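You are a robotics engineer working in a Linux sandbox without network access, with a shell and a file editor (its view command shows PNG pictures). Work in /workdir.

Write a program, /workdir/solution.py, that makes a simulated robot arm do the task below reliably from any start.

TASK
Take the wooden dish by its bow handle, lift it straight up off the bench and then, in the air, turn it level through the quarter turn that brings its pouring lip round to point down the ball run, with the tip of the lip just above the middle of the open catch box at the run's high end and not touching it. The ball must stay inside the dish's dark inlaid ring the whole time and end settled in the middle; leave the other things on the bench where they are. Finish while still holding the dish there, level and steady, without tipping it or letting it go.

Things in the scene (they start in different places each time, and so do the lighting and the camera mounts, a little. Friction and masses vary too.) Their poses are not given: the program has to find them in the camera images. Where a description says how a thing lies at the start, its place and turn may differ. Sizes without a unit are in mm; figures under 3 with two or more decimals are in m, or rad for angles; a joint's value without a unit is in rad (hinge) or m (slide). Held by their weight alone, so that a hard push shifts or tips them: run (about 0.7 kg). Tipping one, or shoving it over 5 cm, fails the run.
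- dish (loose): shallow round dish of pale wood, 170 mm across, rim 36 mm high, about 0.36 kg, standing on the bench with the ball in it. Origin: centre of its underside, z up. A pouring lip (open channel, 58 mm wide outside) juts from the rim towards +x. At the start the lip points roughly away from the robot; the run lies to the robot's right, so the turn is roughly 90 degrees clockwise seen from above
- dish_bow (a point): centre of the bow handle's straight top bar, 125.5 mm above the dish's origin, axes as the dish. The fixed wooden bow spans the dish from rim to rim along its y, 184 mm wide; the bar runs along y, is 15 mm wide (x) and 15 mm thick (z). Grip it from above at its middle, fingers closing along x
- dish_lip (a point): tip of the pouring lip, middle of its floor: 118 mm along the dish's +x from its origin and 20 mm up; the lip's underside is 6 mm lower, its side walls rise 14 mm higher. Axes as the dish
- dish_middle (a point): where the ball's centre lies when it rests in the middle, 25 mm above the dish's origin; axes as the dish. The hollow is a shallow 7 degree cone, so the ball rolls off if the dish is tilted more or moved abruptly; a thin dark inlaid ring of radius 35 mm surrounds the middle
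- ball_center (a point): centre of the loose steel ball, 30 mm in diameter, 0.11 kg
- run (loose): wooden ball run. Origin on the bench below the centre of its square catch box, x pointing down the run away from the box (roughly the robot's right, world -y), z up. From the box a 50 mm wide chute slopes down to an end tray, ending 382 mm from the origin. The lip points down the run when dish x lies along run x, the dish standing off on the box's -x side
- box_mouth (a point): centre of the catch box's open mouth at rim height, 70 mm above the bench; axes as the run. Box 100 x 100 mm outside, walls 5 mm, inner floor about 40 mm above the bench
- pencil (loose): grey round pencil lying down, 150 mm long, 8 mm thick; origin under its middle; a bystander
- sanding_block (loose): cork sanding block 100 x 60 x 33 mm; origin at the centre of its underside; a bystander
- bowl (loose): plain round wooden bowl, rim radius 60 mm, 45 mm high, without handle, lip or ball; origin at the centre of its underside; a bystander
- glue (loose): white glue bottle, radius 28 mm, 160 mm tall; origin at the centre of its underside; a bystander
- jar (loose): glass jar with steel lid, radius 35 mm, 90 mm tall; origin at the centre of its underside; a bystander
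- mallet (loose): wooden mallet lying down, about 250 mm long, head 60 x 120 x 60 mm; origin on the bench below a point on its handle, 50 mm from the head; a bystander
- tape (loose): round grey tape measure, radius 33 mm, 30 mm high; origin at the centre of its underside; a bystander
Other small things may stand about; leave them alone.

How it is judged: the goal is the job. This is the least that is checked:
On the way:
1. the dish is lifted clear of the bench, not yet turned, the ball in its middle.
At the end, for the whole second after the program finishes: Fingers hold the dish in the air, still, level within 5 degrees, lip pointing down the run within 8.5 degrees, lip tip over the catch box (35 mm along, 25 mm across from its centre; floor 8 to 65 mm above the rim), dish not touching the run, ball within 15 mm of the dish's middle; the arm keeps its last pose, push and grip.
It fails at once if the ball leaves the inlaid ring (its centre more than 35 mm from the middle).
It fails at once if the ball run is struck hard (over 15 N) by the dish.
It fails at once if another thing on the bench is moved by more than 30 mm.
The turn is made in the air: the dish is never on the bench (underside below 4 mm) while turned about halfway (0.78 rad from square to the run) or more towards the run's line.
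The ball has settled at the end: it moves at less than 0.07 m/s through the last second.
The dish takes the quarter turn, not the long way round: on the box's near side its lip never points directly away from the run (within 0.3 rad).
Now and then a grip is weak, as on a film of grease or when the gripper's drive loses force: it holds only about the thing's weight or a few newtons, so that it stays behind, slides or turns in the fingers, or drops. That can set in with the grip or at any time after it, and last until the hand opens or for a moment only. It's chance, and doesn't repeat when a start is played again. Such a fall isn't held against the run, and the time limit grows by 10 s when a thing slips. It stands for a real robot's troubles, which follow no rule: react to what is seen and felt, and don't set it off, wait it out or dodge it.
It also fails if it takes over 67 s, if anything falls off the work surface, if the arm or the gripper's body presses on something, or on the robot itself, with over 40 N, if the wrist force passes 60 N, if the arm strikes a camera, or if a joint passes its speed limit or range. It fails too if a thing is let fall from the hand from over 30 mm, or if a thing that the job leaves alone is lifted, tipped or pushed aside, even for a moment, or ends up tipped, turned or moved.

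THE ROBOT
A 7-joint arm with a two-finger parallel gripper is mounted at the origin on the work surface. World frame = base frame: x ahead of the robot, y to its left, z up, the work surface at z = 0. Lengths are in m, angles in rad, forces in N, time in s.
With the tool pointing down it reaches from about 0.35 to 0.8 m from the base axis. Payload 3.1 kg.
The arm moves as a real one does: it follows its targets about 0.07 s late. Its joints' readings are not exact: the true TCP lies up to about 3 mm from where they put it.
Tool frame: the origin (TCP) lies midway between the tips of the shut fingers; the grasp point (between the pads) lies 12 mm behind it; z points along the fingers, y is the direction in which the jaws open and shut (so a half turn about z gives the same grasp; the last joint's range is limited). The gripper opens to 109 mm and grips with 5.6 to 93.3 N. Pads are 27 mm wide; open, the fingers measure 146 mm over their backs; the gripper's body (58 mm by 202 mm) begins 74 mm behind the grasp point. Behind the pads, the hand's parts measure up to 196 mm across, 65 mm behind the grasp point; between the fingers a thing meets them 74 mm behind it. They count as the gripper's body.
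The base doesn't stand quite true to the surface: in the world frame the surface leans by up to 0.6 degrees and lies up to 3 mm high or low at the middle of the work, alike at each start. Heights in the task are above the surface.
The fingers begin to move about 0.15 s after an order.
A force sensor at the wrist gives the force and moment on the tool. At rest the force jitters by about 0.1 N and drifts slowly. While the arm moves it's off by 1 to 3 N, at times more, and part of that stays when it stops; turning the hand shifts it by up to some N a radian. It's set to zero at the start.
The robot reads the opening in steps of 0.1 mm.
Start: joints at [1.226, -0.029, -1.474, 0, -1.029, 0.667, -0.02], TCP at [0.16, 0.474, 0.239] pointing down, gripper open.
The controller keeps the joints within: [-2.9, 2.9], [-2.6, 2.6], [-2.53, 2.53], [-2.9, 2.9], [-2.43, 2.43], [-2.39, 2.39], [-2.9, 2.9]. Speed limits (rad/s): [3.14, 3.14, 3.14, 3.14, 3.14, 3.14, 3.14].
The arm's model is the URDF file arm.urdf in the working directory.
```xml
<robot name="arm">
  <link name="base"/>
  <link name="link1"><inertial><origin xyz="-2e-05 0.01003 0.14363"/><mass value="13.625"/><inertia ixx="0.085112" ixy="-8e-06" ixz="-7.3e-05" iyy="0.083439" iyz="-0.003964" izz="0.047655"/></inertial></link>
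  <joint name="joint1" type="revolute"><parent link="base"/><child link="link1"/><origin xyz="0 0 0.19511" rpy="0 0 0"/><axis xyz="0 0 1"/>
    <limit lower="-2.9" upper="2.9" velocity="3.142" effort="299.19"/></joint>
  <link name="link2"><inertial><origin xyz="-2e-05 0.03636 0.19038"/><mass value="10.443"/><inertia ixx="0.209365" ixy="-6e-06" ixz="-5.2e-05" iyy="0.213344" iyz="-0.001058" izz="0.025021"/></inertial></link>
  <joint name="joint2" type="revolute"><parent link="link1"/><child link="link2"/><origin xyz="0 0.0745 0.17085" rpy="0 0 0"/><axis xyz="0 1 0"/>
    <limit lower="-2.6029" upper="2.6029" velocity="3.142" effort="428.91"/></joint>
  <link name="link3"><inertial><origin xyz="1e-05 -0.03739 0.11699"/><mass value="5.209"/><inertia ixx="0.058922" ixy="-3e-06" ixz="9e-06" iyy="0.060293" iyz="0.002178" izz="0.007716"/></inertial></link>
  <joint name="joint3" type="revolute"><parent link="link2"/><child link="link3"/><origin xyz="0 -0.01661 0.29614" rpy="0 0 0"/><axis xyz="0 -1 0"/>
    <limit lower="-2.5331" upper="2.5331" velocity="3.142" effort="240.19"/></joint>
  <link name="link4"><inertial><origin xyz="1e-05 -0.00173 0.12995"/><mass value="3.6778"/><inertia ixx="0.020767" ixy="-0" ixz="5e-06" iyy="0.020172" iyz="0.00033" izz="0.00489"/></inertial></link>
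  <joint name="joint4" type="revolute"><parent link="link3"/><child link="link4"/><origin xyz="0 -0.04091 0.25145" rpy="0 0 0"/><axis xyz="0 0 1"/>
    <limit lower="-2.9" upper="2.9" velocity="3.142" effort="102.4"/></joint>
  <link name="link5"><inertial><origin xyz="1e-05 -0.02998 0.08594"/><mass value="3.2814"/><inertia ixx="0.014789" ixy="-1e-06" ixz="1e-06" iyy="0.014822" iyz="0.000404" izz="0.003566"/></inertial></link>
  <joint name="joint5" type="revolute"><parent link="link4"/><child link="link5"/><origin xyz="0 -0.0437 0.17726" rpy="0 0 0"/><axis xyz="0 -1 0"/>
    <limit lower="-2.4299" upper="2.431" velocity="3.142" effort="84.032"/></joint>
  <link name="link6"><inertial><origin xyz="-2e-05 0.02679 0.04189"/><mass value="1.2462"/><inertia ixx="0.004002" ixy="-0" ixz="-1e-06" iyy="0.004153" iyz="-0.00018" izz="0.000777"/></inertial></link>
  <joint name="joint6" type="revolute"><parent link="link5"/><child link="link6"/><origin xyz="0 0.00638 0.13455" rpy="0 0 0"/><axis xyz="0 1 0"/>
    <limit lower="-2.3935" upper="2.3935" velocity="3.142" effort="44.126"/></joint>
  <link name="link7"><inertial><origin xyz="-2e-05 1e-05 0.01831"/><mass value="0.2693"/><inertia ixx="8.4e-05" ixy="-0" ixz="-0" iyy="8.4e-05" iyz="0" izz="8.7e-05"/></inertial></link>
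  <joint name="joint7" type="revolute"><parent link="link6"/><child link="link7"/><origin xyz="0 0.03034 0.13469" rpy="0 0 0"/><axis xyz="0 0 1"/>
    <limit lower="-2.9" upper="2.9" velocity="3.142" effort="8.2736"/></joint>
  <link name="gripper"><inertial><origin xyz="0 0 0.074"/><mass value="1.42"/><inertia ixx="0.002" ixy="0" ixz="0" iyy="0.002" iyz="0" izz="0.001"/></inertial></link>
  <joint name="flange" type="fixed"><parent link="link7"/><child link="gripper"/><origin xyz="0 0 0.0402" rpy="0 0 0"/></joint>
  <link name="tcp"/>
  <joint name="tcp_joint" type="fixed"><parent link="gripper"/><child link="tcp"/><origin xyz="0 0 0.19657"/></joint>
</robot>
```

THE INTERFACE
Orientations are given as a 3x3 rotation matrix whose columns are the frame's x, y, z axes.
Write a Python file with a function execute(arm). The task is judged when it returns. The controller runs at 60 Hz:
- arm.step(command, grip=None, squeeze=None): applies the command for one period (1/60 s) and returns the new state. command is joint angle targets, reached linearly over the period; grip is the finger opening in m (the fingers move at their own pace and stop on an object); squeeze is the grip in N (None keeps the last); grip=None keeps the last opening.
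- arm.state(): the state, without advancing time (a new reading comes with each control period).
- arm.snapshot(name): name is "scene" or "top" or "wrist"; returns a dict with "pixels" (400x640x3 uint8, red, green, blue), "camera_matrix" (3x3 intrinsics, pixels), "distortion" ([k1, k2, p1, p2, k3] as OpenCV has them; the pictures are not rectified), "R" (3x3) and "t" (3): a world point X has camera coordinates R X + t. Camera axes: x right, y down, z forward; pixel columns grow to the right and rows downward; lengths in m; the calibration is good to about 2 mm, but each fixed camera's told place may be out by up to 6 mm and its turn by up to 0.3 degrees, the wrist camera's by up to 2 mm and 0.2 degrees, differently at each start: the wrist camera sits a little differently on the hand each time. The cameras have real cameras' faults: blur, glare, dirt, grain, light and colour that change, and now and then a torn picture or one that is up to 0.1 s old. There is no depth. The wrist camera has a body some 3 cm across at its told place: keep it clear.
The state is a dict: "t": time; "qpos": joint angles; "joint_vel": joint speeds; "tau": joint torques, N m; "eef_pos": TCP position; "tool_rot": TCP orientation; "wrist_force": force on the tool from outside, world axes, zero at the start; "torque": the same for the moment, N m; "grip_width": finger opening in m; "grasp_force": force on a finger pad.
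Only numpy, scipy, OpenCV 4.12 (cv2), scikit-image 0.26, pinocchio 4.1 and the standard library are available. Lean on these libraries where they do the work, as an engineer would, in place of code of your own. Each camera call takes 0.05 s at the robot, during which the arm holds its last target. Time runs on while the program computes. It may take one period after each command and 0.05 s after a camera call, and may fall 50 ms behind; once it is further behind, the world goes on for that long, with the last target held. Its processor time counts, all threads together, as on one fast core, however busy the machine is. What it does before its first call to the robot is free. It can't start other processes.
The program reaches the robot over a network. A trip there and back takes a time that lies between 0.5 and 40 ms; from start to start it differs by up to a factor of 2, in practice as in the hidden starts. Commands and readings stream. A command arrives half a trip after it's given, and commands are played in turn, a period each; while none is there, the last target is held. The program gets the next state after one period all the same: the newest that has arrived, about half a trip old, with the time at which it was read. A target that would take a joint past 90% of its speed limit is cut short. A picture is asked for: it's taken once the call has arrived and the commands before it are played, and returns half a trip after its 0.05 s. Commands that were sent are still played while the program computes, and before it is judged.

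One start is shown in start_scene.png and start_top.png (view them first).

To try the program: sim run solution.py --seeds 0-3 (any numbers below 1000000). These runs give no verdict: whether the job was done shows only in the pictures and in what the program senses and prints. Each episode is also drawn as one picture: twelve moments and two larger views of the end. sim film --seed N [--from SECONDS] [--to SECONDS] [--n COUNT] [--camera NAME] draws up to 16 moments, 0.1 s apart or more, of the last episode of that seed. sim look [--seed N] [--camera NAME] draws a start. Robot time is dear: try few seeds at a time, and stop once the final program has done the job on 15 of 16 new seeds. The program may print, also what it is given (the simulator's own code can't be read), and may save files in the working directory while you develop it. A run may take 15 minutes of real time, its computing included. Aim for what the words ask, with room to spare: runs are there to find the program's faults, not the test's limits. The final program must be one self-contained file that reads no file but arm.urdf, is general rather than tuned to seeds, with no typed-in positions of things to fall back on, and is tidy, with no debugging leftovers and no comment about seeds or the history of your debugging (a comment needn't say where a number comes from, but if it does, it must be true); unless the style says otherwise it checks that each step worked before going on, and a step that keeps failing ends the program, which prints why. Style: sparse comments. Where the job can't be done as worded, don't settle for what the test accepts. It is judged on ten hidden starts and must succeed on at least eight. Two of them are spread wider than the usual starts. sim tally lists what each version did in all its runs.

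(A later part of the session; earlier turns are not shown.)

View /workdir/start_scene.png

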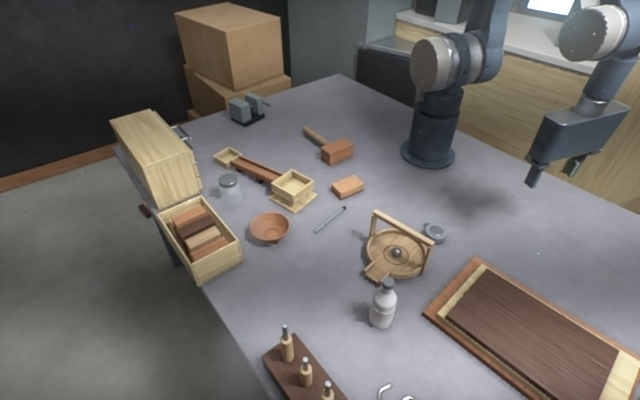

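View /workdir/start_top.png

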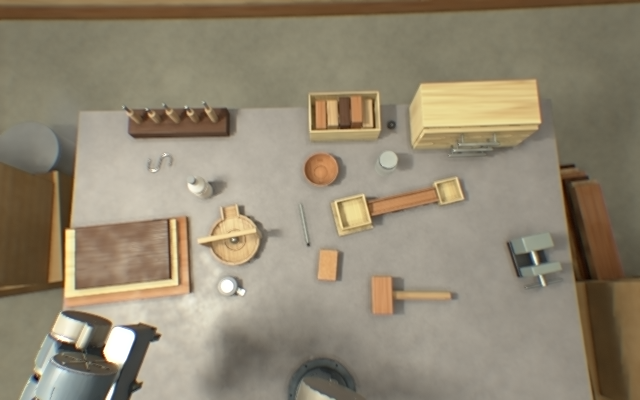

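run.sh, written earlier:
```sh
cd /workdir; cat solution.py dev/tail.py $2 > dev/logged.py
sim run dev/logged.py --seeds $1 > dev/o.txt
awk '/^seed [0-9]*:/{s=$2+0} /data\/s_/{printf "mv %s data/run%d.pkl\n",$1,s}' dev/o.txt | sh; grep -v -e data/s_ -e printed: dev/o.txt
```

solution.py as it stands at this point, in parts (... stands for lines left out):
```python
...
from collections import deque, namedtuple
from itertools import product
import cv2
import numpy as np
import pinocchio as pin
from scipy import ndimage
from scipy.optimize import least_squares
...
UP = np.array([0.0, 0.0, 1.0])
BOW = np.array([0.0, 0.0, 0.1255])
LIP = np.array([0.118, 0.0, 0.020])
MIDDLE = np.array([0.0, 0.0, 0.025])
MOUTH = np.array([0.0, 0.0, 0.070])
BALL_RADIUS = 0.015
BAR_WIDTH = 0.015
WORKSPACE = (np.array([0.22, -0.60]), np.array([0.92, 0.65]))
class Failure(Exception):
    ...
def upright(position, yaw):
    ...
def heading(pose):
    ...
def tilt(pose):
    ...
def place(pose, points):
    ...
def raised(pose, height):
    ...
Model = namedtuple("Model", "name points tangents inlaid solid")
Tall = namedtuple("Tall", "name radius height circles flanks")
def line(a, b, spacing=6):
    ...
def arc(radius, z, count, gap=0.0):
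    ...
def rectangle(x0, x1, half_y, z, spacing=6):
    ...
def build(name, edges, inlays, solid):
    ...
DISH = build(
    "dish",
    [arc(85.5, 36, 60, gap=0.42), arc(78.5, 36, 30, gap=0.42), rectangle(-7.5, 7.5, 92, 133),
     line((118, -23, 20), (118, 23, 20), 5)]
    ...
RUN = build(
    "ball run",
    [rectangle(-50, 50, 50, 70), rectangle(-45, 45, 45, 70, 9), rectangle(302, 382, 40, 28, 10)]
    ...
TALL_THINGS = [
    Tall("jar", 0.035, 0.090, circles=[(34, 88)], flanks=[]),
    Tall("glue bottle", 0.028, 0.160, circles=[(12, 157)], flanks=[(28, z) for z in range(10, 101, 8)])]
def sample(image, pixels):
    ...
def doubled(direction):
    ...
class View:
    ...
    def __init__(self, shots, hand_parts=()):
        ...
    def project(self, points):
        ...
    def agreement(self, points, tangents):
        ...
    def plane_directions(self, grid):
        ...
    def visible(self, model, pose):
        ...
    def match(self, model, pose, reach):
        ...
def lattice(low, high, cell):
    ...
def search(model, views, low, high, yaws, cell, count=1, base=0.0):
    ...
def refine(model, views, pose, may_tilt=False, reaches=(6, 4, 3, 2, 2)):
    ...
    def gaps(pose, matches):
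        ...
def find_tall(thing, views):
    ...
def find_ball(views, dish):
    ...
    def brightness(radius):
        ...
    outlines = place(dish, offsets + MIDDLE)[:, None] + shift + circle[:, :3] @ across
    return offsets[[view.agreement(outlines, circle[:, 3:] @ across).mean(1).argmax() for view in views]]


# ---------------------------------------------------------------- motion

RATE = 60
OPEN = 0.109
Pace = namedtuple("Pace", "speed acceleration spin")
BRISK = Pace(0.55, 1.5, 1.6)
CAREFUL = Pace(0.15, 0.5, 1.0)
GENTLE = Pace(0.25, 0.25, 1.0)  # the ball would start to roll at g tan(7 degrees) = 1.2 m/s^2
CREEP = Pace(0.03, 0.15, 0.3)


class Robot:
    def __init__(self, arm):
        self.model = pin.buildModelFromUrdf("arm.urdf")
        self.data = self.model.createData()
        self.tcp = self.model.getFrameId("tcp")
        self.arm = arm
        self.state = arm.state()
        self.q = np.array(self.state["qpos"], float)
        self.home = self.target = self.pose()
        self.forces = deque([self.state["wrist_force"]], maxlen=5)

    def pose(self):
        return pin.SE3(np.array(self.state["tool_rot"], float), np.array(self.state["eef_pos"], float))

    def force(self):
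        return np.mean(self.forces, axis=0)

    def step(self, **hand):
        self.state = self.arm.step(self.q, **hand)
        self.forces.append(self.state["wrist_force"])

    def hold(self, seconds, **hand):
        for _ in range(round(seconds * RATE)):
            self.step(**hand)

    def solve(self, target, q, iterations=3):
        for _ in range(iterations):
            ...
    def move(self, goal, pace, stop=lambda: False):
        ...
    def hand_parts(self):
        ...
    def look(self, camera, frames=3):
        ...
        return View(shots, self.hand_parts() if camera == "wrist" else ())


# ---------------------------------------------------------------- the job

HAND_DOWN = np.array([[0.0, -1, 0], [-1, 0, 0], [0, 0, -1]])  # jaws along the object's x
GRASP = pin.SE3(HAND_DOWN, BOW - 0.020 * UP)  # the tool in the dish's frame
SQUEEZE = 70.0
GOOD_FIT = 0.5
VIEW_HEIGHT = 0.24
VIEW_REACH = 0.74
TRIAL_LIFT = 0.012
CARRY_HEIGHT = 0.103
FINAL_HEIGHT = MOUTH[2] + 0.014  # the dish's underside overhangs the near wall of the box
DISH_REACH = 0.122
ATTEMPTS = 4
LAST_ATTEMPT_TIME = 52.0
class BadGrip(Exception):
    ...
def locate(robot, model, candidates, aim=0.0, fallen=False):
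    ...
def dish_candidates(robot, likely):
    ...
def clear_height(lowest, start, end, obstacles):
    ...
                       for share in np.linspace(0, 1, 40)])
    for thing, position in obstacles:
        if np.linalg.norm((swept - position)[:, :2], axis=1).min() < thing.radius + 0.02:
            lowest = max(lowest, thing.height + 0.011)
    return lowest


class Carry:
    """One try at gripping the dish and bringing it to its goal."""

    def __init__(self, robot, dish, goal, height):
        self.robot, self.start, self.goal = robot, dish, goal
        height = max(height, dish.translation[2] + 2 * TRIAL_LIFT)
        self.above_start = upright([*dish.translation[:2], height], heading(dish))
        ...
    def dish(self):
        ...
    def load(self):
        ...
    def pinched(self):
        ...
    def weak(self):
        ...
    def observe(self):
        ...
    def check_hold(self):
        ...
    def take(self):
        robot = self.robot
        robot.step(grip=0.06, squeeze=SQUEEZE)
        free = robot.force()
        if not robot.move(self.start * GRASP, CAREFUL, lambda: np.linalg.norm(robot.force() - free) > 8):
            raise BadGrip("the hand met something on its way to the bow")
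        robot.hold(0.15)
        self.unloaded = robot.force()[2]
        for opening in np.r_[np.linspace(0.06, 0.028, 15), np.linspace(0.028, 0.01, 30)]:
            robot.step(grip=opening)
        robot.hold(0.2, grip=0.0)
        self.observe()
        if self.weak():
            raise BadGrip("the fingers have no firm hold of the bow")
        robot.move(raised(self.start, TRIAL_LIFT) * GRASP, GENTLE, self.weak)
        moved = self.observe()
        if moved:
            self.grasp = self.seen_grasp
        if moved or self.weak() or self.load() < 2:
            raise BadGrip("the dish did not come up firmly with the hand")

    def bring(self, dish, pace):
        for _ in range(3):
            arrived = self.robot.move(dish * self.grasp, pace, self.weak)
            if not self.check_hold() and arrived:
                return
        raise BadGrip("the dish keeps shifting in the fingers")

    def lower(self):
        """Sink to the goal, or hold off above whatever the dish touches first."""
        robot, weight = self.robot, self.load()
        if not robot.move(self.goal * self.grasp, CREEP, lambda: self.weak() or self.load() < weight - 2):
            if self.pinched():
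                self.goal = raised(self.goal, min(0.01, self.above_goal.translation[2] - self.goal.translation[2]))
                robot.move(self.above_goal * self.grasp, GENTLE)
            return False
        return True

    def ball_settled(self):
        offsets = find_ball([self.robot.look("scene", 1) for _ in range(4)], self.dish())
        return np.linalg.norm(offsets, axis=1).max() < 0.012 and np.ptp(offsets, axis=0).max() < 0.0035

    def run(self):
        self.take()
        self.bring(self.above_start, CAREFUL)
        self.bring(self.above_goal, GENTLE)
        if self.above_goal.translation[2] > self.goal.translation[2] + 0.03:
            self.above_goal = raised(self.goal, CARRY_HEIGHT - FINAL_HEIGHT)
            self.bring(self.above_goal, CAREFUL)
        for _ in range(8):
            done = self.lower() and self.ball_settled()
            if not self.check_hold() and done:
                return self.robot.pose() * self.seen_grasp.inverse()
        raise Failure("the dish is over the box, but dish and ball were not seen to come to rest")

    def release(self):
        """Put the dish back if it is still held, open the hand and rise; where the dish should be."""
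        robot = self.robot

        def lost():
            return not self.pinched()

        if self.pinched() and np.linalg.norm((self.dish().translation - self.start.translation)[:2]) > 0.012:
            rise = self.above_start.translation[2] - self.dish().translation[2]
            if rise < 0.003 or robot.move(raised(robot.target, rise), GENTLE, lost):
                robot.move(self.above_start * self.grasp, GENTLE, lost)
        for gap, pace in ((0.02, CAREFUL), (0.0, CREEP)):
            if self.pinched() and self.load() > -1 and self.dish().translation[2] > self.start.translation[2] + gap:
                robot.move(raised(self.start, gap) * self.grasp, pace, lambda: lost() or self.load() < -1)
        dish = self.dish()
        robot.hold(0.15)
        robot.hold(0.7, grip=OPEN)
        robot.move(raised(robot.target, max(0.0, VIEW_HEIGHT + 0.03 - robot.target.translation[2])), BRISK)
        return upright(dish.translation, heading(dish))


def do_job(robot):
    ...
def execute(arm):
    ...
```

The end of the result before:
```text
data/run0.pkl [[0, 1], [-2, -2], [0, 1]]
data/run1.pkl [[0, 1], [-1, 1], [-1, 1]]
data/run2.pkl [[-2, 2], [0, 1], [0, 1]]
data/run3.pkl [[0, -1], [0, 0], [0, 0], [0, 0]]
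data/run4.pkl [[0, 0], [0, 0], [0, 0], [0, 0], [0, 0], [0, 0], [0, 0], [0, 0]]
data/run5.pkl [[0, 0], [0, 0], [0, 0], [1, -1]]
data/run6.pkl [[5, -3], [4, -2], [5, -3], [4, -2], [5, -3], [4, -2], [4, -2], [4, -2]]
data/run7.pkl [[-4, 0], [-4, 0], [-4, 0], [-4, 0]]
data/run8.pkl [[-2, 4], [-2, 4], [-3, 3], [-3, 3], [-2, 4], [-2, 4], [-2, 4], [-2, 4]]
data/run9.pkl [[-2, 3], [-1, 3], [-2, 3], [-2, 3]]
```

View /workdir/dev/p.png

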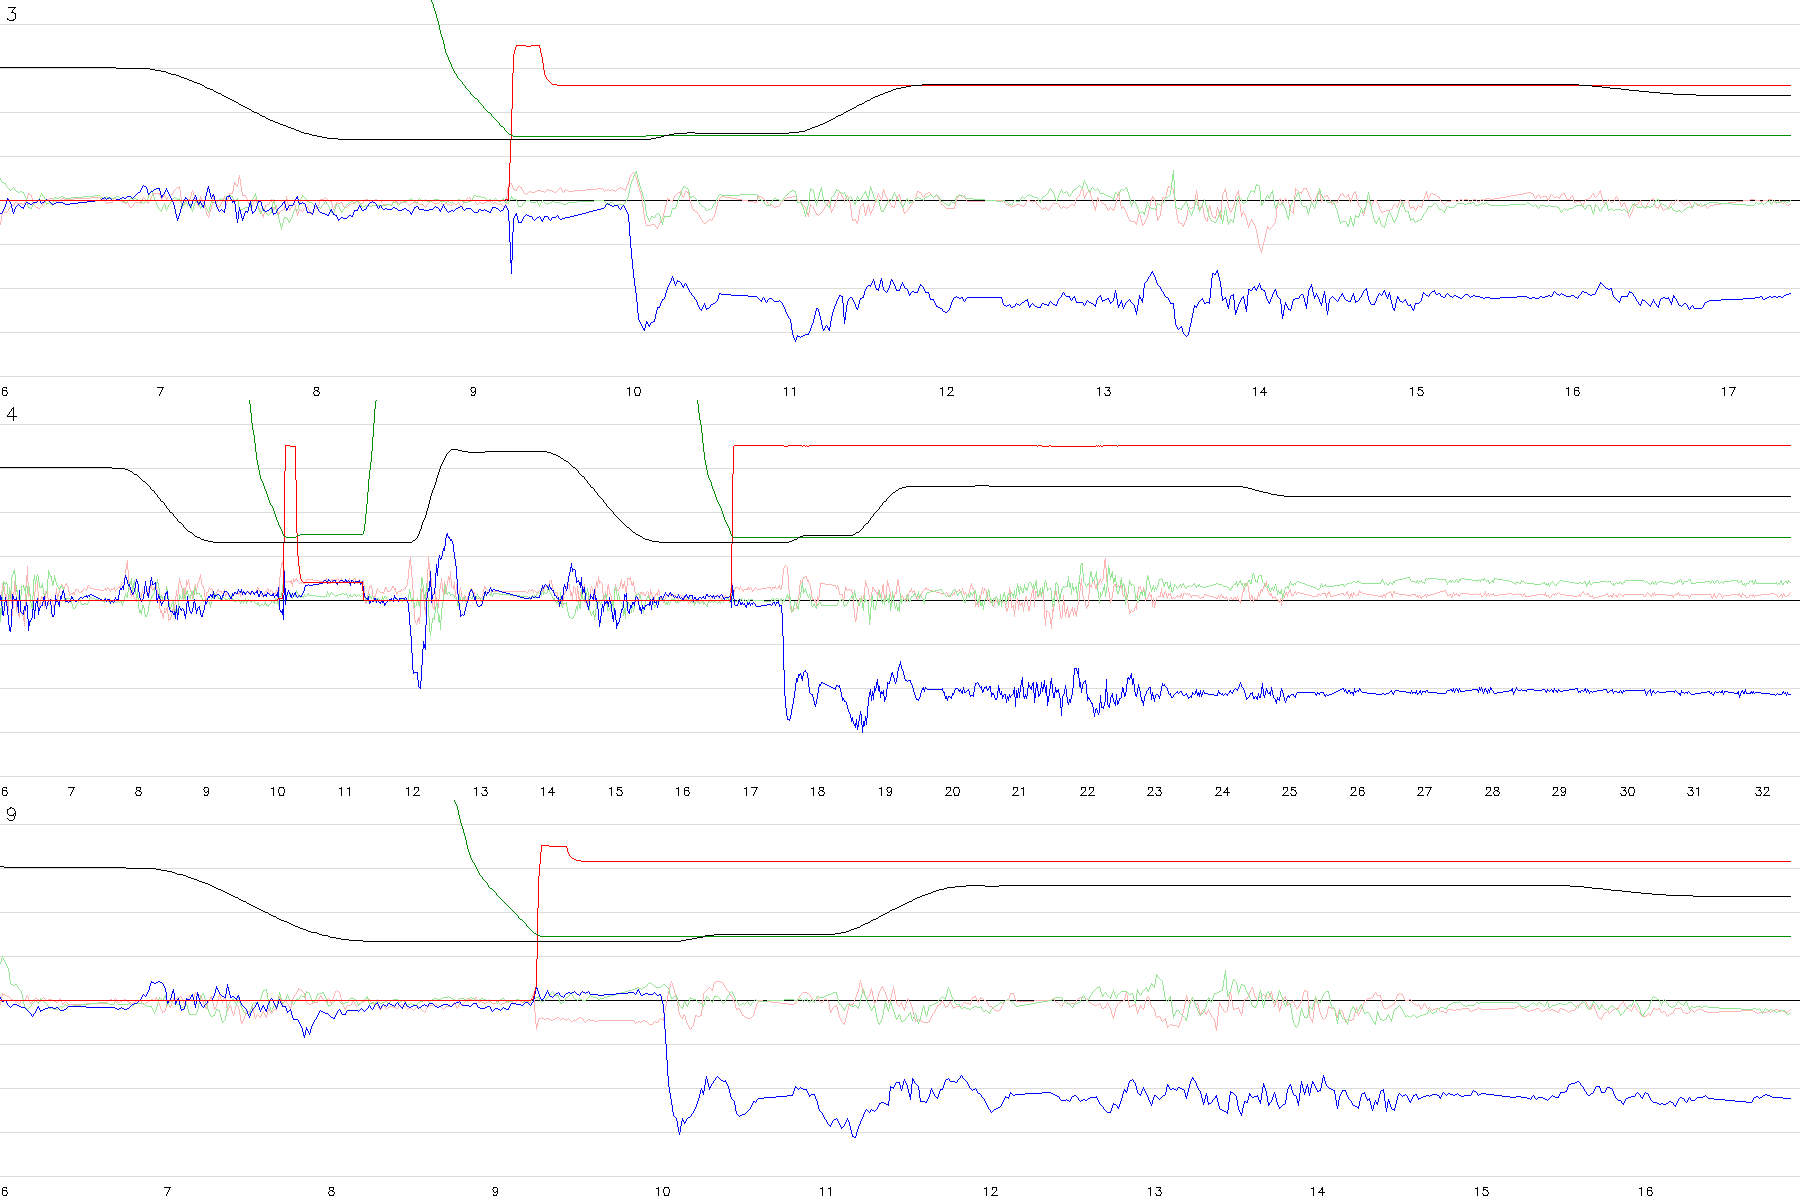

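```bash
cd /workdir; python3 - <<'E'
s=open('solution.py').read()
a=s.index('class Carry');b=s.index('    def lower(self)')
s=s[:a]+'''def differ(a, b, distance, angle):
    change = a.inverse() * b
    return np.linalg.norm(change.translation) > distance or np.linalg.norm(pin.log3(change.rotation)) > angle


def slid(drop, roll):
    """The dish's motion when its bow slides down and turns between the pads."""
    bow = upright(BOW, 0)
    return bow * pin.exp6(np.array([0.0, 0, -drop, roll, 0, 0])) * bow.inverse()


class Carry:
    """One try at gripping the dish and bringing it to its goal."""

    def __init__(self, robot, dish, goal, height):
        self.robot, self.start, self.goal = robot, dish, goal
        height = max(height, dish.translation[2] + 2 * TRIAL_LIFT)
        self.above_start = upright([*dish.translation[:2], height], heading(dish))
        self.above_goal = upright([*goal.translation[:2], height], heading(goal))
        self.grasp = GRASP  # the one that moves are planned with
        self.seen_grasp = self.steady_grasp = GRASP
        self.pad_force = SQUEEZE
        self.least_fit = 0.35
        self.unloaded = robot.force()[2]

    def dish(self):
        return self.robot.pose() * self.grasp.inverse()

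    def over_start(self):
        return np.linalg.norm((place(self.dish(), BOW) - place(self.start, BOW))[:2]) < 0.012

    def load(self):
        return self.unloaded - self.robot.force()[2]

    def pinched(self):
        return abs(self.robot.state["grip_width"] - BAR_WIDTH) < 0.007

    def faltering(self):
        """True if the fingers lose the bow or their force; they then squeeze as hard as they can."""
        if self.pinched() and self.robot.state["grasp_force"] > self.pad_force - 3:
            return False
        self.robot.squeeze = FULL_SQUEEZE
        return True

    def shifted(self):
        return differ(self.steady_grasp, self.seen_grasp, 0.003, 0.03)

    def observe(self):
        """Measure with the wrist camera how the dish hangs in the fingers."""
        robot = self.robot
        for _ in range(2):
            robot.hold(0.25)
            if not self.pinched():
                raise BadGrip("the dish is not in the fingers")
            views, tool = [robot.look("wrist")], robot.pose()
            dish, fit = refine(DISH, views, tool * self.seen_grasp.inverse(), True)
            if fit < self.least_fit + 0.15:
                fits = [refine(DISH, views, tool * GRASP.inverse() * slid(drop, roll), True)
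                        for drop in (0, 0.01, 0.02) for roll in (0, -0.06, 0.06)]
                dish, fit = max(fits + [(dish, fit)], key=lambda result: result[1])
            if fit > self.least_fit:
                self.seen_grasp, self.least_fit = dish.inverse() * tool, max(0.35, 0.65 * fit)
                return
        raise BadGrip("the dish cannot be seen hanging in the fingers")

    def check_hold(self):
        """Make sure that the dish hangs firmly; True if nothing has changed."""
        self.observe()
        if not self.shifted() and not self.faltering():
            return True
        self.grasp = self.seen_grasp
        self.robot.squeeze = FULL_SQUEEZE
        if self.over_start():
            raise BadGrip("the dish did not come up firmly with the hand")
        before = self.seen_grasp
        self.observe()
        self.grasp = self.steady_grasp = self.seen_grasp
        if differ(before, self.grasp, 0.0015, 0.02) or place(self.grasp.inverse(), BOW)[2] > -0.002:
            raise BadGrip("the dish is sliding out of the fingers")
        self.pad_force = self.robot.state["grasp_force"]
        print("The grip faltered, but the dish hangs steady.")
        return False

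    def take(self):
        robot = self.robot
        robot.squeeze = SQUEEZE
        robot.step(0.06)
        free = robot.force()
        if not robot.move(self.start * GRASP, CAREFUL, lambda: np.linalg.norm(robot.force() - free) > 8):
            raise BadGrip("the hand met something on its way to the bow")
        robot.hold(0.15)
        self.unloaded = robot.force()[2]
        for opening in np.r_[np.linspace(0.06, 0.028, 15), np.linspace(0.028, 0.01, 30)]:
            robot.step(opening)
        robot.hold(0.2, 0.0)
        self.observe()
        self.steady_grasp = self.seen_grasp
        if self.faltering() or differ(GRASP, self.seen_grasp, 0.008, 0.07):
            raise BadGrip("the fingers have no firm hold of the bow")
        self.bring(raised(self.start, TRIAL_LIFT), GENTLE)
        if self.load() < 2:
            raise BadGrip("the hand does not bear the dish's weight")

    def bring(self, dish, pace):
        for _ in range(4):
            arrived = self.robot.move(dish * self.grasp, pace, self.faltering)
            if self.check_hold() and arrived:
                return
        raise BadGrip("the dish keeps shifting in the fingers")

'''+s[b:]
a=s.index('    def lower(self)');b=s.index('    def ball_settled')
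s=s[:a]+'''    def lower(self):
        """Sink to the goal. If the dish touches something, back off and aim higher."""
        robot, weight = self.robot, self.load()
        if robot.move(self.goal * self.grasp, CREEP, lambda: self.faltering() or self.load() < weight - 2):
            return True
        if self.pinched() and self.load() < weight - 2:
            self.goal = raised(self.goal, min(0.01, (self.above_goal.translation - self.goal.translation)[2]))
            robot.move(self.above_goal * self.grasp, GENTLE)
        return False

'''+s[b:]
s=s.replace('if not self.check_hold() and done','if self.check_hold() and done')
s=s.replace('if self.pinched() and np.linalg.norm((self.dish().translation - self.start.translation)[:2]) > 0.012:','if self.pinched() and not self.over_start():')
s=s.replace('def step(self, **hand):','def step(self, grip=None):').replace('self.arm.step(self.q, **hand)','self.arm.step(self.q, grip=grip, squeeze=self.squeeze)')
s=s.replace('def hold(self, seconds, **hand):','def hold(self, seconds, grip=None):').replace('self.step(**hand)','self.step(grip)')
s=s.replace('robot.step(0.06)','robot.step(grip=0.06)').replace('robot.step(opening)','robot.step(grip=opening)').replace('hold(0.2, 0.0)','hold(0.2, grip=0.0)')
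s=s.replace('SQUEEZE = 70.0\n','').replace('OPEN = 0.109\n','OPEN = 0.109\nSQUEEZE = 70.0\nFULL_SQUEEZE = 93.0\n')
s=s.replace('''        self.forces = deque''','''        self.squeeze = SQUEEZE
        self.forces = deque''')
open('solution.py','w').write(s)
E
sh dev/run.sh 10-17 | grep -v drawn | cut -c1-150
```

```text
seed 10: ran (19.62 s, 1.1 s of it while the program computed)
  peaks (forces smoothed over 0.04 s; joint_speed as a share of its limit): {'wrist_N': 6.36, 'joint_speed': 0.44}
      t 4.8 ball run [ 0.6356 -0.2607 -0.0026] rpy [  0.   0. -99.] fit 0.85 d [-1.4  0.3 -2.6] F [-0.2  0.2 -0.2] g 109.3 0.0
      t 7.5 dish [0.5212 0.1795 0.0002] rpy [ 0.  -0.   5.2] fit 0.87 d [0.2 0.5 0.2] F [-0.3 -0.1  0.4] g 109.3 0.0
      t 10.8 dish [0.5195 0.1806 0.0006] rpy [-0.1  0.7  5.4] fit 0.93 d [-2.5  0.9  0.4] F [ 0.3  0.3 -0. ] g 14.2 70.0
      t 11.7 dish [0.5181 0.18   0.0127] rpy [-0.2  0.8  5.4] fit 0.92 d [-0.9 -0.3 -0.5] F [ 0.4 -0.2 -4.4] g 14.2 70.0
      t 13.3 dish [0.5181 0.1802 0.1004] rpy [-0.2  0.8  5.3] fit 0.89 d [0.6 0.2 0.4] F [ 0.1  0.  -4.8] g 14.2 70.0
      t 17.1 dish [ 0.6553 -0.1417  0.1007] rpy [ -0.2   0.6 -99. ] fit 0.92 d [-0.1 -0.4 -0.1] F [-0.1  0.2 -4.8] g 14.2 70.0
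      ball [[-6.0, 3.0], [-6.0, 3.0], [-6.0, 3.0], [-6.0, 3.0]]
      t 18.1 dish [ 0.6553 -0.1418  0.0984] rpy [ -0.2   0.6 -99. ] fit 0.92 d [ 0.   0.1 -0.2] F [-0.   0.1 -5. ] g 14.2 70.0
    Done: lip at [-2.  1. 50.] mm from the box's mouth, -0.0 deg off the run, tilted 0.6 deg.
seed 11: ran (23.26 s, 1.02 s of it while the program computed)
  peaks (forces smoothed over 0.04 s; joint_speed as a share of its limit): {'wrist_N': 5.58, 'joint_speed': 0.49}
      t 3.6 ball run [ 0.4473 -0.0207  0.0018] rpy [   0.     0.  -102.2] fit 0.90 d [0.3 0.3 1.8] F [-0.1  0.2  0.2] g 109.3 0.0
      t 5.6 dish [0.5248 0.2247 0.0007] rpy [  0.    0.  -36.9] fit 0.89 d [-0.2 -0.3  0.7] F [-0.  -0.   0.1] g 109.3 0.0
      t 8.8 dish [0.5258 0.2258 0.0012] rpy [  0.5   0.3 -36.9] fit 0.92 d [1.1 0.9 0.5] F [-0.8 -0.   0.7] g 14.2 70.0
      t 9.8 dish [0.5256 0.2251 0.0133] rpy [  0.4   0.3 -36.9] fit 0.94 d [-0.7 -0.3 -0.5] F [ 0.4  0.1 -3.6] g 14.2 70.0
      t 11.4 dish [0.5252 0.2254 0.1049] rpy [  0.4   0.3 -36.9] fit 0.93 d [0.6 0.2 0.5] F [ 0.1 -0.1 -4.2] g 14.2 70.0
      t 14.0 dish [0.4734 0.0941 0.1058] rpy [  -0.3    0.2 -102.2] fit 0.88 d [-0.1 -0.2  0.2] F [-0.3  0.2 -4.4] g 14.2 70.0
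      ball [[-16.0, 11.0], [-16.0, 11.0], [-18.0, 13.0], [-18.0, 13.0]]
      t 15.0 dish [0.4729 0.0939 0.1031] rpy [  -0.4    0.2 -102.2] fit 0.90 d [-0.1 -0.  -0.2] F [-0.   0.2 -3.7] g 14.2 70.0
      ball [[-18.0, 12.0], [-18.0, 12.0], [-18.0, 12.0], [-18.0, 12.0]]
      t 15.9 dish [0.4732 0.094  0.1034] rpy [  -0.3    0.2 -102.2] fit 0.90 d [-0.   0.   0.1] F [-0.   0.3 -3.8] g 14.2 70.0
      ball [[-18.0, 12.0], [-18.0, 12.0], [-18.0, 12.0], [-18.0, 12.0]]
      t 16.9 dish [0.4732 0.094  0.1034] rpy [  -0.3    0.2 -102.2] fit 0.90 d [ 0.  0. -0.] F [-0.3  0.2 -3.9] g 14.2 70.0
      ball [[-18.0, 12.0], [-18.0, 12.0], [-18.0, 12.0], [-18.0, 12.0]]
      t 17.9 dish [0.4732 0.0939 0.1033] rpy [  -0.4    0.2 -102.2] fit 0.92 d [-0.  -0.  -0.1] F [-0.2  0.2 -4. ] g 14.2 70.0
      ball [[-18.0, 12.0], [-18.0, 12.0], [-18.0, 12.0], [-18.0, 12.0]]
      t 18.9 dish [0.4732 0.0939 0.1033] rpy [  -0.4    0.2 -102.2] fit 0.91 d [ 0. -0.  0.] F [-0.1  0.3 -4. ] g 14.2 70.0
      ball [[-18.0, 12.0], [-18.0, 12.0], [-18.0, 12.0], [-18.0, 12.0]]
      t 19.8 dish [0.4732 0.0939 0.1033] rpy [  -0.3    0.2 -102.2] fit 0.90 d [0. 0. 0.] F [-0.2  0.3 -4. ] g 14.2 70.0
      ball [[-18.0, 12.0], [-18.0, 12.0], [-18.0, 12.0], [-18.0, 12.0]]
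      t 20.8 dish [0.4732 0.0939 0.1033] rpy [  -0.3    0.2 -102.2] fit 0.89 d [-0. -0. -0.] F [-0.2  0.1 -3.9] g 14.2 70.0
      ball [[-18.0, 12.0], [-18.0, 12.0], [-18.0, 12.0], [-18.0, 12.0]]
      t 21.8 dish [0.4732 0.094  0.1033] rpy [  -0.3    0.2 -102.2] fit 0.90 d [-0.  0.  0.] F [-0.2  0.3 -4. ] g 14.2 70.0
    Stopped: the dish is over the box, but dish and ball were not seen to come to rest.
seed 12: ran (30.29 s, 1.39 s of it while the program computed)
  peaks (forces smoothed over 0.04 s; joint_speed as a share of its limit): {'wrist_N': 6.27, 'joint_speed': 0.42}
      t 3.9 ball run [0.5566 0.0083 0.0021] rpy [  0.    0.  -98.4] fit 0.91 d [ 1.6 -0.7  2.1] F [-0.2  0.4 -0.2] g 109.3 0.0
      t 6.4 dish [0.534  0.2227 0.0022] rpy [ 0.   0.  -4.2] fit 0.86 d [-1.  -0.3  2.2] F [-0.1 -0.   0. ] g 109.3 0.0
      t 9.6 dish [0.5336 0.2244 0.0028] rpy [ 0.6  0.6 -4.3] fit 0.84 d [-1.   1.7  0.5] F [0.5 0.1 0.5] g 14.4 70.0
      t 10.6 dish [0.5323 0.2239 0.0147] rpy [ 0.4  0.7 -4.4] fit 0.86 d [-0.7 -0.4 -0.5] F [ 0.  -0.  -4.5] g 14.4 70.0
      t 12.2 dish [0.5329 0.2232 0.0979] rpy [-0.4  0.6 -4.4] fit 0.88 d [ 1.2 -0.6 -6.6] F [ 0.1 -0.  -5.2] g 14.6 70.0
    Attempt 1 failed: the dish did not come up firmly with the hand.
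      t 16.9 dish [0.5332 0.2214 0.0025] rpy [ 0.2  0.6 -4.2] fit 0.91 d [-0.2 -0.3  2.5] F [-0.5 -0.   0. ] g 109.1 0.0
      t 16.9 dish [0.5332 0.2214 0.0025] rpy [ 0.2  0.6 -4.2] fit 0.90 d [ -2.2  -2.3 -12.5] F [-0.5 -0.   0. ] g 109.1 0.0
      t 20.7 dish [0.5335 0.2234 0.0032] rpy [ 2.   0.6 -4.1] fit 0.84 d [-0.8  2.6  0.6] F [-0.8  0.4  0.6] g 14.5 70.0
      t 21.7 dish [0.5332 0.2232 0.0153] rpy [ 2.1  0.6 -4.1] fit 0.83 d [-0.6 -0.2 -0.4] F [-0.3 -0.3 -4.3] g 14.5 70.0
      t 23.3 dish [0.533  0.2232 0.1054] rpy [ 2.   0.7 -4.1] fit 0.83 d [0.2 0.2 0.3] F [-0.2 -0.  -4.6] g 14.5 70.0
      t 26.8 dish [0.5764 0.1255 0.1062] rpy [  1.7   0.6 -98. ] fit 0.80 d [-0.  -0.6  0.5] F [-0.3  0.4 -4.7] g 14.5 70.0
      ball [[0.0, 2.0], [0.0, 2.0], [0.0, 2.0], [0.0, 2.0]]
      t 28.7 dish [0.5764 0.1254 0.0873] rpy [  1.3   0.6 -98.1] fit 0.83 d [-0.2  0.1  0. ] F [-0.1  0.2 -4.6] g 14.5 70.0
    Done: lip at [-1.  3. 34.] mm from the box's mouth, 0.3 deg off the run, tilted 1.5 deg.
seed 13: ran (19.47 s, 1.14 s of it while the program computed)
  peaks (forces smoothed over 0.04 s; joint_speed as a share of its limit): {'wrist_N': 6.75, 'joint_speed': 0.4}
      t 4.0 ball run [0.61   0.0019 0.0018] rpy [  0.    0.  -96.3] fit 0.80 d [ 1.  -1.1  1.8] F [0.6 0.2 0.1] g 109.3 0.0
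      t 6.6 dish [0.4916 0.3144 0.0026] rpy [ 0.  -0.   2.6] fit 0.85 d [ 0.6 -0.6  2.6] F [0.4 0.1 0. ] g 109.3 0.0
      t 9.8 dish [0.4921 0.3154 0.0029] rpy [-0.1 -0.4  2.8] fit 0.88 d [0.8 1.1 0.4] F [-0.9 -0.1  1.3] g 14.4 70.0
      t 10.8 dish [0.492  0.315  0.0152] rpy [-0.2  0.2  2.6] fit 0.90 d [-0.6 -0.4 -0.2] F [ 0.7  0.5 -5.3] g 14.4 70.0
      t 12.4 dish [0.4919 0.3152 0.1052] rpy [-0.1  0.3  2.7] fit 0.90 d [0.2 0.4 0.5] F [ 0.3  0.3 -5.2] g 14.4 70.0
      t 16.1 dish [0.6239 0.1181 0.106 ] rpy [  0.1   0.2 -96.3] fit 0.88 d [ 0.  -0.5  0.5] F [ 0.6  0.7 -5.5] g 14.4 70.0
      ball [[-1.0, 1.0], [-1.0, 1.0], [-1.0, 1.0], [-2.0, 1.0]]
      t 17.9 dish [0.6241 0.1181 0.0871] rpy [  0.1   0.2 -96.4] fit 0.84 d [-0.   0.   0.1] F [ 0.4  0.5 -5.3] g 14.4 70.0
    Done: lip at [ 1.  1. 35.] mm from the box's mouth, -0.1 deg off the run, tilted 0.2 deg.
seed 14: ran (18.77 s, 1.04 s of it while the program computed)
  peaks (forces smoothed over 0.04 s; joint_speed as a share of its limit): {'wrist_N': 6.38, 'joint_speed': 0.42}
      t 4.6 ball run [ 0.6628 -0.2218 -0.0021] rpy [  0.    0.  -81.1] fit 0.84 d [-0.2 -0.8 -2.1] F [-0.1  0.2  0.1] g 109.3 0.0
      t 7.1 dish [0.4949 0.1068 0.001 ] rpy [ 0.  -0.  10.4] fit 0.84 d [-0.1 -0.2  1. ] F [-0.1  0.2 -0.1] g 109.3 0.0
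      t 10.3 dish [0.4947 0.108  0.0015] rpy [ 0.1  0.4 10.3] fit 0.92 d [-0.7  1.1  0.5] F [ 0.6  0.7 -0.4] g 14.4 70.0
      t 11.3 dish [0.4937 0.1078 0.0136] rpy [ 0.   0.5 10.3] fit 0.92 d [-0.7 -0.1 -0.4] F [ 0.7  0.1 -4.8] g 14.4 70.0
      t 12.8 dish [0.4937 0.1076 0.1011] rpy [ 0.   0.5 10.3] fit 0.89 d [0.5 0.1 0.4] F [ 0.2  0.5 -5. ] g 14.4 70.0
      t 16.3 dish [ 0.6456 -0.1045  0.1014] rpy [ -0.2   0.7 -81.1] fit 0.85 d [ 0.1 -0.3  0.1] F [-0.2  0.4 -5.3] g 14.4 70.0
      ball [[1.0, 1.0], [-2.0, 3.0], [-2.0, 3.0], [-2.0, 3.0]]
      t 17.3 dish [ 0.6456 -0.1045  0.0993] rpy [ -0.1   0.7 -81.1] fit 0.86 d [-0.1  0.  -0.2] F [-0.   0.4 -5. ] g 14.4 70.0
    Done: lip at [-0.  1. 50.] mm from the box's mouth, 0.0 deg off the run, tilted 0.7 deg.
seed 15: ran (20.09 s, 1.07 s of it while the program computed)
  peaks (forces smoothed over 0.04 s; joint_speed as a share of its limit): {'wrist_N': 5.74, 'joint_speed': 0.38}
      t 4.2 ball run [ 0.6959 -0.0355  0.0007] rpy [   0.     0.  -101.7] fit 0.93 d [-1.1 -0.5  0.7] F [-0.1 -0.1  0.1] g 109.3 0.0
      t 7.0 dish [0.4329 0.2258 0.0035] rpy [ 0.  -0.   3.3] fit 0.88 d [-0.1  0.8  3.5] F [-0.2  0.1  0.4] g 109.3 0.0
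      t 10.3 dish [0.4308 0.2276 0.004 ] rpy [0.5 0.5 3.3] fit 0.94 d [-2.7  1.6  0.4] F [0.2 0.3 1.1] g 14.5 70.0
      t 11.2 dish [0.4299 0.2272 0.016 ] rpy [0.5 0.6 3.3] fit 0.93 d [-0.5 -0.3 -0.3] F [ 0.2  0.1 -3.5] g 14.5 70.0
      t 12.8 dish [0.4297 0.2274 0.1038] rpy [0.5 0.6 3.2] fit 0.95 d [0.4 0.3 0.3] F [ 0.2  0.2 -4.3] g 14.5 70.0
      t 16.7 dish [0.7225 0.0823 0.1044] rpy [   1.5    0.7 -101.5] fit 0.88 d [ 0.5 -0.2  0.3] F [-0.2 -0.3 -4.2] g 14.5 70.0
      ball [[-3.0, 1.0], [-3.0, 1.0], [-3.0, 1.0], [-3.0, 1.0]]
      t 18.6 dish [0.7225 0.082  0.0854] rpy [   0.9    0.6 -101.6] fit 0.88 d [-0.3 -0.1 -0.2] F [-0.1 -0.1 -4. ] g 14.5 70.0
    Done: lip at [-2.  2. 33.] mm from the box's mouth, 0.1 deg off the run, tilted 1.1 deg.
seed 16: stopped at 39.90 s: the program stopped with an error, or used up its computing time (39.9 s, 1.64 s of it while the program computed)
  peaks (forces smoothed over 0.04 s; joint_speed as a share of its limit): {'wrist_N': 6.23, 'joint_speed': 0.42}
    Traceback (most recent call last):
      File "/workdir/dev/logged.py", line 629, in execute
    OSError: [Errno 27] File too large
      t 4.4 ball run [ 0.6253 -0.1403  0.0003] rpy [  0.    0.  -94.2] fit 0.93 d [0.3 0.7 0.3] F [-0.5  0.2 -0.1] g 109.3 0.0
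      t 7.4 dish [0.5292 0.0395 0.001 ] rpy [ 0.  -0.  21.6] fit 0.86 d [0.2 0.5 1. ] F [ 0.2 -0.1  0. ] g 109.3 0.0
      t 10.6 dish [0.5284 0.0403 0.0015] rpy [-0.1  0.4 21.6] fit 0.96 d [-1.5  0.7  0.4] F [0.5 0.8 0.2] g 14.8 29.0
    Attempt 1 failed: the fingers have no firm hold of the bow.
      t 13.4 dish [0.5283 0.0391 0.0015] rpy [ 0.4  0.5 21.4] fit 0.91 d [-0.6  0.5  1.5] F [ 0.3 -0.   0.2] g 109.1 0.0
      t 13.4 dish [0.5285 0.0384 0.0007] rpy [-1.3  0.5 21.2] fit 0.92 d [ -0.3  -2.2 -14.3] F [ 0.3 -0.   0.2] g 109.1 0.0
      t 17.2 dish [0.5282 0.0403 0.0015] rpy [-0.1  0.4 21.2] fit 0.95 d [-0.6 -1.3  0.9] F [ 0.6  0.2 -0.2] g 14.9 19.1
    Attempt 2 failed: the fingers have no firm hold of the bow.
      t 20.0 dish [0.5281 0.0389 0.0014] rpy [ 0.4  0.5 21. ] fit 0.91 d [0.3 0.4 1.4] F [ 0.5  0.2 -0.1] g 109.1 0.0
      t 20.0 dish [0.5281 0.0389 0.0014] rpy [ 0.4  0.5 21. ] fit 0.90 d [  0.3  -3.6 -13.6] F [ 0.5  0.2 -0.1] g 109.1 0.0
      t 23.9 dish [0.528  0.0406 0.0017] rpy [ 0.8  0.4 21.1] fit 0.95 d [-1.8  2.1  0.2] F [ 0.7  0.  -0.3] g 14.5 70.0
      t 24.9 dish [0.5273 0.0405 0.0138] rpy [ 1.   0.5 21.2] fit 0.95 d [-0.6 -0.  -0.4] F [ 0.1 -0.  -4.5] g 14.5 70.0
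      t 26.5 dish [0.5272 0.0408 0.1034] rpy [ 2.1  0.6 21.3] fit 0.93 d [0.4 0.4 0.5] F [ 0.3  0.2 -4.8] g 14.5 70.0
      t 30.7 dish [ 0.6368 -0.022   0.1039] rpy [  1.7   0.5 -93.9] fit 0.84 d [-0.2 -0.3  0.2] F [-0.8  0.  -4.9] g 14.5 70.0
      ball [[-17.0, 9.0], [-17.0, 9.0], [-17.0, 9.0], [-17.0, 9.0]]
      t 32.6 dish [ 0.6371 -0.0222  0.0851] rpy [  1.9   0.5 -93.9] fit 0.82 d [0.1 0.  0. ] F [-0.7 -0.  -4.7] g 14.5 70.0
      ball [[-17.0, 9.0], [-17.0, 9.0], [-17.0, 9.0], [-17.0, 9.0]]
      t 33.6 dish [ 0.637  -0.0221  0.0848] rpy [  2.1   0.5 -93.9] fit 0.81 d [ 0.1  0.  -0.2] F [-0.6 -0.1 -4.8] g 14.5 70.0
      ball [[-17.0, 9.0], [-17.0, 9.0], [-17.0, 9.0], [-17.0, 9.0]]
      t 34.6 dish [ 0.637  -0.0221  0.0848] rpy [  2.    0.4 -93.9] fit 0.81 d [-0.1 -0.  -0. ] F [-0.6 -0.  -4.7] g 14.5 70.0
      ball [[-17.0, 9.0], [-17.0, 9.0], [-17.0, 9.0], [-17.0, 9.0]]
      t 35.6 dish [ 0.6369 -0.0221  0.0848] rpy [  1.8   0.4 -93.9] fit 0.75 d [-0.1  0.   0. ] F [-0.6 -0.1 -4.9] g 14.5 70.0
      ball [[-17.0, 9.0], [-17.0, 9.0], [-17.0, 9.0], [-17.0, 9.0]]
      t 36.7 dish [ 0.6369 -0.0221  0.0847] rpy [  1.8   0.4 -94. ] fit 0.80 d [ 0.   0.  -0.1] F [-0.7 -0.2 -4.9] g 14.5 70.0
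      ball [[-17.0, 9.0], [-17.0, 9.0], [-17.0, 9.0], [-17.0, 9.0]]
      t 37.7 dish [ 0.637  -0.0221  0.0849] rpy [  2.1   0.5 -93.9] fit 0.78 d [ 0.1 -0.   0.1] F [-0.6 -0.  -4.8] g 14.5 70.0
      ball [[-17.0, 9.0], [-17.0, 9.0], [-17.0, 9.0], [-17.0, 9.0]]
      t 38.7 dish [ 0.637  -0.0221  0.0849] rpy [  1.9   0.5 -93.9] fit 0.82 d [-0.1  0.   0. ] F [-0.6 -0.1 -5. ] g 14.5 70.0
      ball [[-17.0, 9.0], [-17.0, 9.0], [-17.0, 9.0], [-17.0, 9.0]]
      t 39.7 dish [ 0.6369 -0.0221  0.0848] rpy [  1.8   0.4 -94. ] fit 0.79 d [-0.1 -0.  -0. ] F [-0.5 -0.1 -4.8] g 14.5 70.0
    Stopped: the dish is over the box, but dish and ball were not seen to come to rest.
seed 17: ran (19.86 s, 1.04 s of it while the program computed)
  peaks (forces smoothed over 0.04 s; joint_speed as a share of its limit): {'wrist_N': 5.87, 'joint_speed': 0.43}
      t 4.3 ball run [ 0.6084 -0.1239  0.0009] rpy [  0.    0.  -93.7] fit 0.86 d [-0.6 -0.9  0.9] F [ 0.4 -0.1  0.3] g 109.3 0.0
      t 7.0 dish [0.4083 0.1539 0.0031] rpy [ 0.  -0.   7.3] fit 0.88 d [-0.7  0.9  3.1] F [ 0.1  0.  -0.4] g 109.3 0.0
      t 10.2 dish [0.4079 0.155  0.0035] rpy [-0.2  0.2  7.5] fit 0.85 d [-1.   1.   0.3] F [ 0.7 -0.  -0.1] g 14.5 70.0
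      t 11.2 dish [0.4071 0.1548 0.0156] rpy [-0.2  0.2  7.5] fit 0.88 d [-0.4 -0.1 -0.2] F [ 0.4  0.4 -4.3] g 14.5 70.0
      t 12.8 dish [0.4069 0.1548 0.104 ] rpy [-0.2  0.3  7.5] fit 0.87 d [0.4 0.1 0.3] F [ 0.1  0.1 -4.4] g 14.5 70.0
      t 16.5 dish [ 0.6173 -0.0052  0.1044] rpy [  0.7   0.4 -93.7] fit 0.88 d [ 0.3 -0.1  0.2] F [ 0.3  0.2 -4.5] g 14.5 70.0
      ball [[-1.0, 5.0], [-1.0, 5.0], [-1.0, 5.0], [-1.0, 5.0]]
      t 18.4 dish [ 0.6174 -0.0053  0.0854] rpy [  0.6   0.4 -93.8] fit 0.87 d [-0.1  0.1 -0.2] F [ 0.3  0.2 -4.5] g 14.5 70.0
    Done: lip at [-1.  1. 34.] mm from the box's mouth, -0.1 deg off the run, tilted 0.7 deg.
8 run
sh: line 7: syntax error near unexpected token `('
sh: line 7: `mv f='/workdir/data/s_%d_%d.pkl'%(_tm.time()*1e3,_L['shots'][0][2]['pixels'].sum());_pk.dump(_L,open(f,'wb'));print(f) data/run16.pkl'
```

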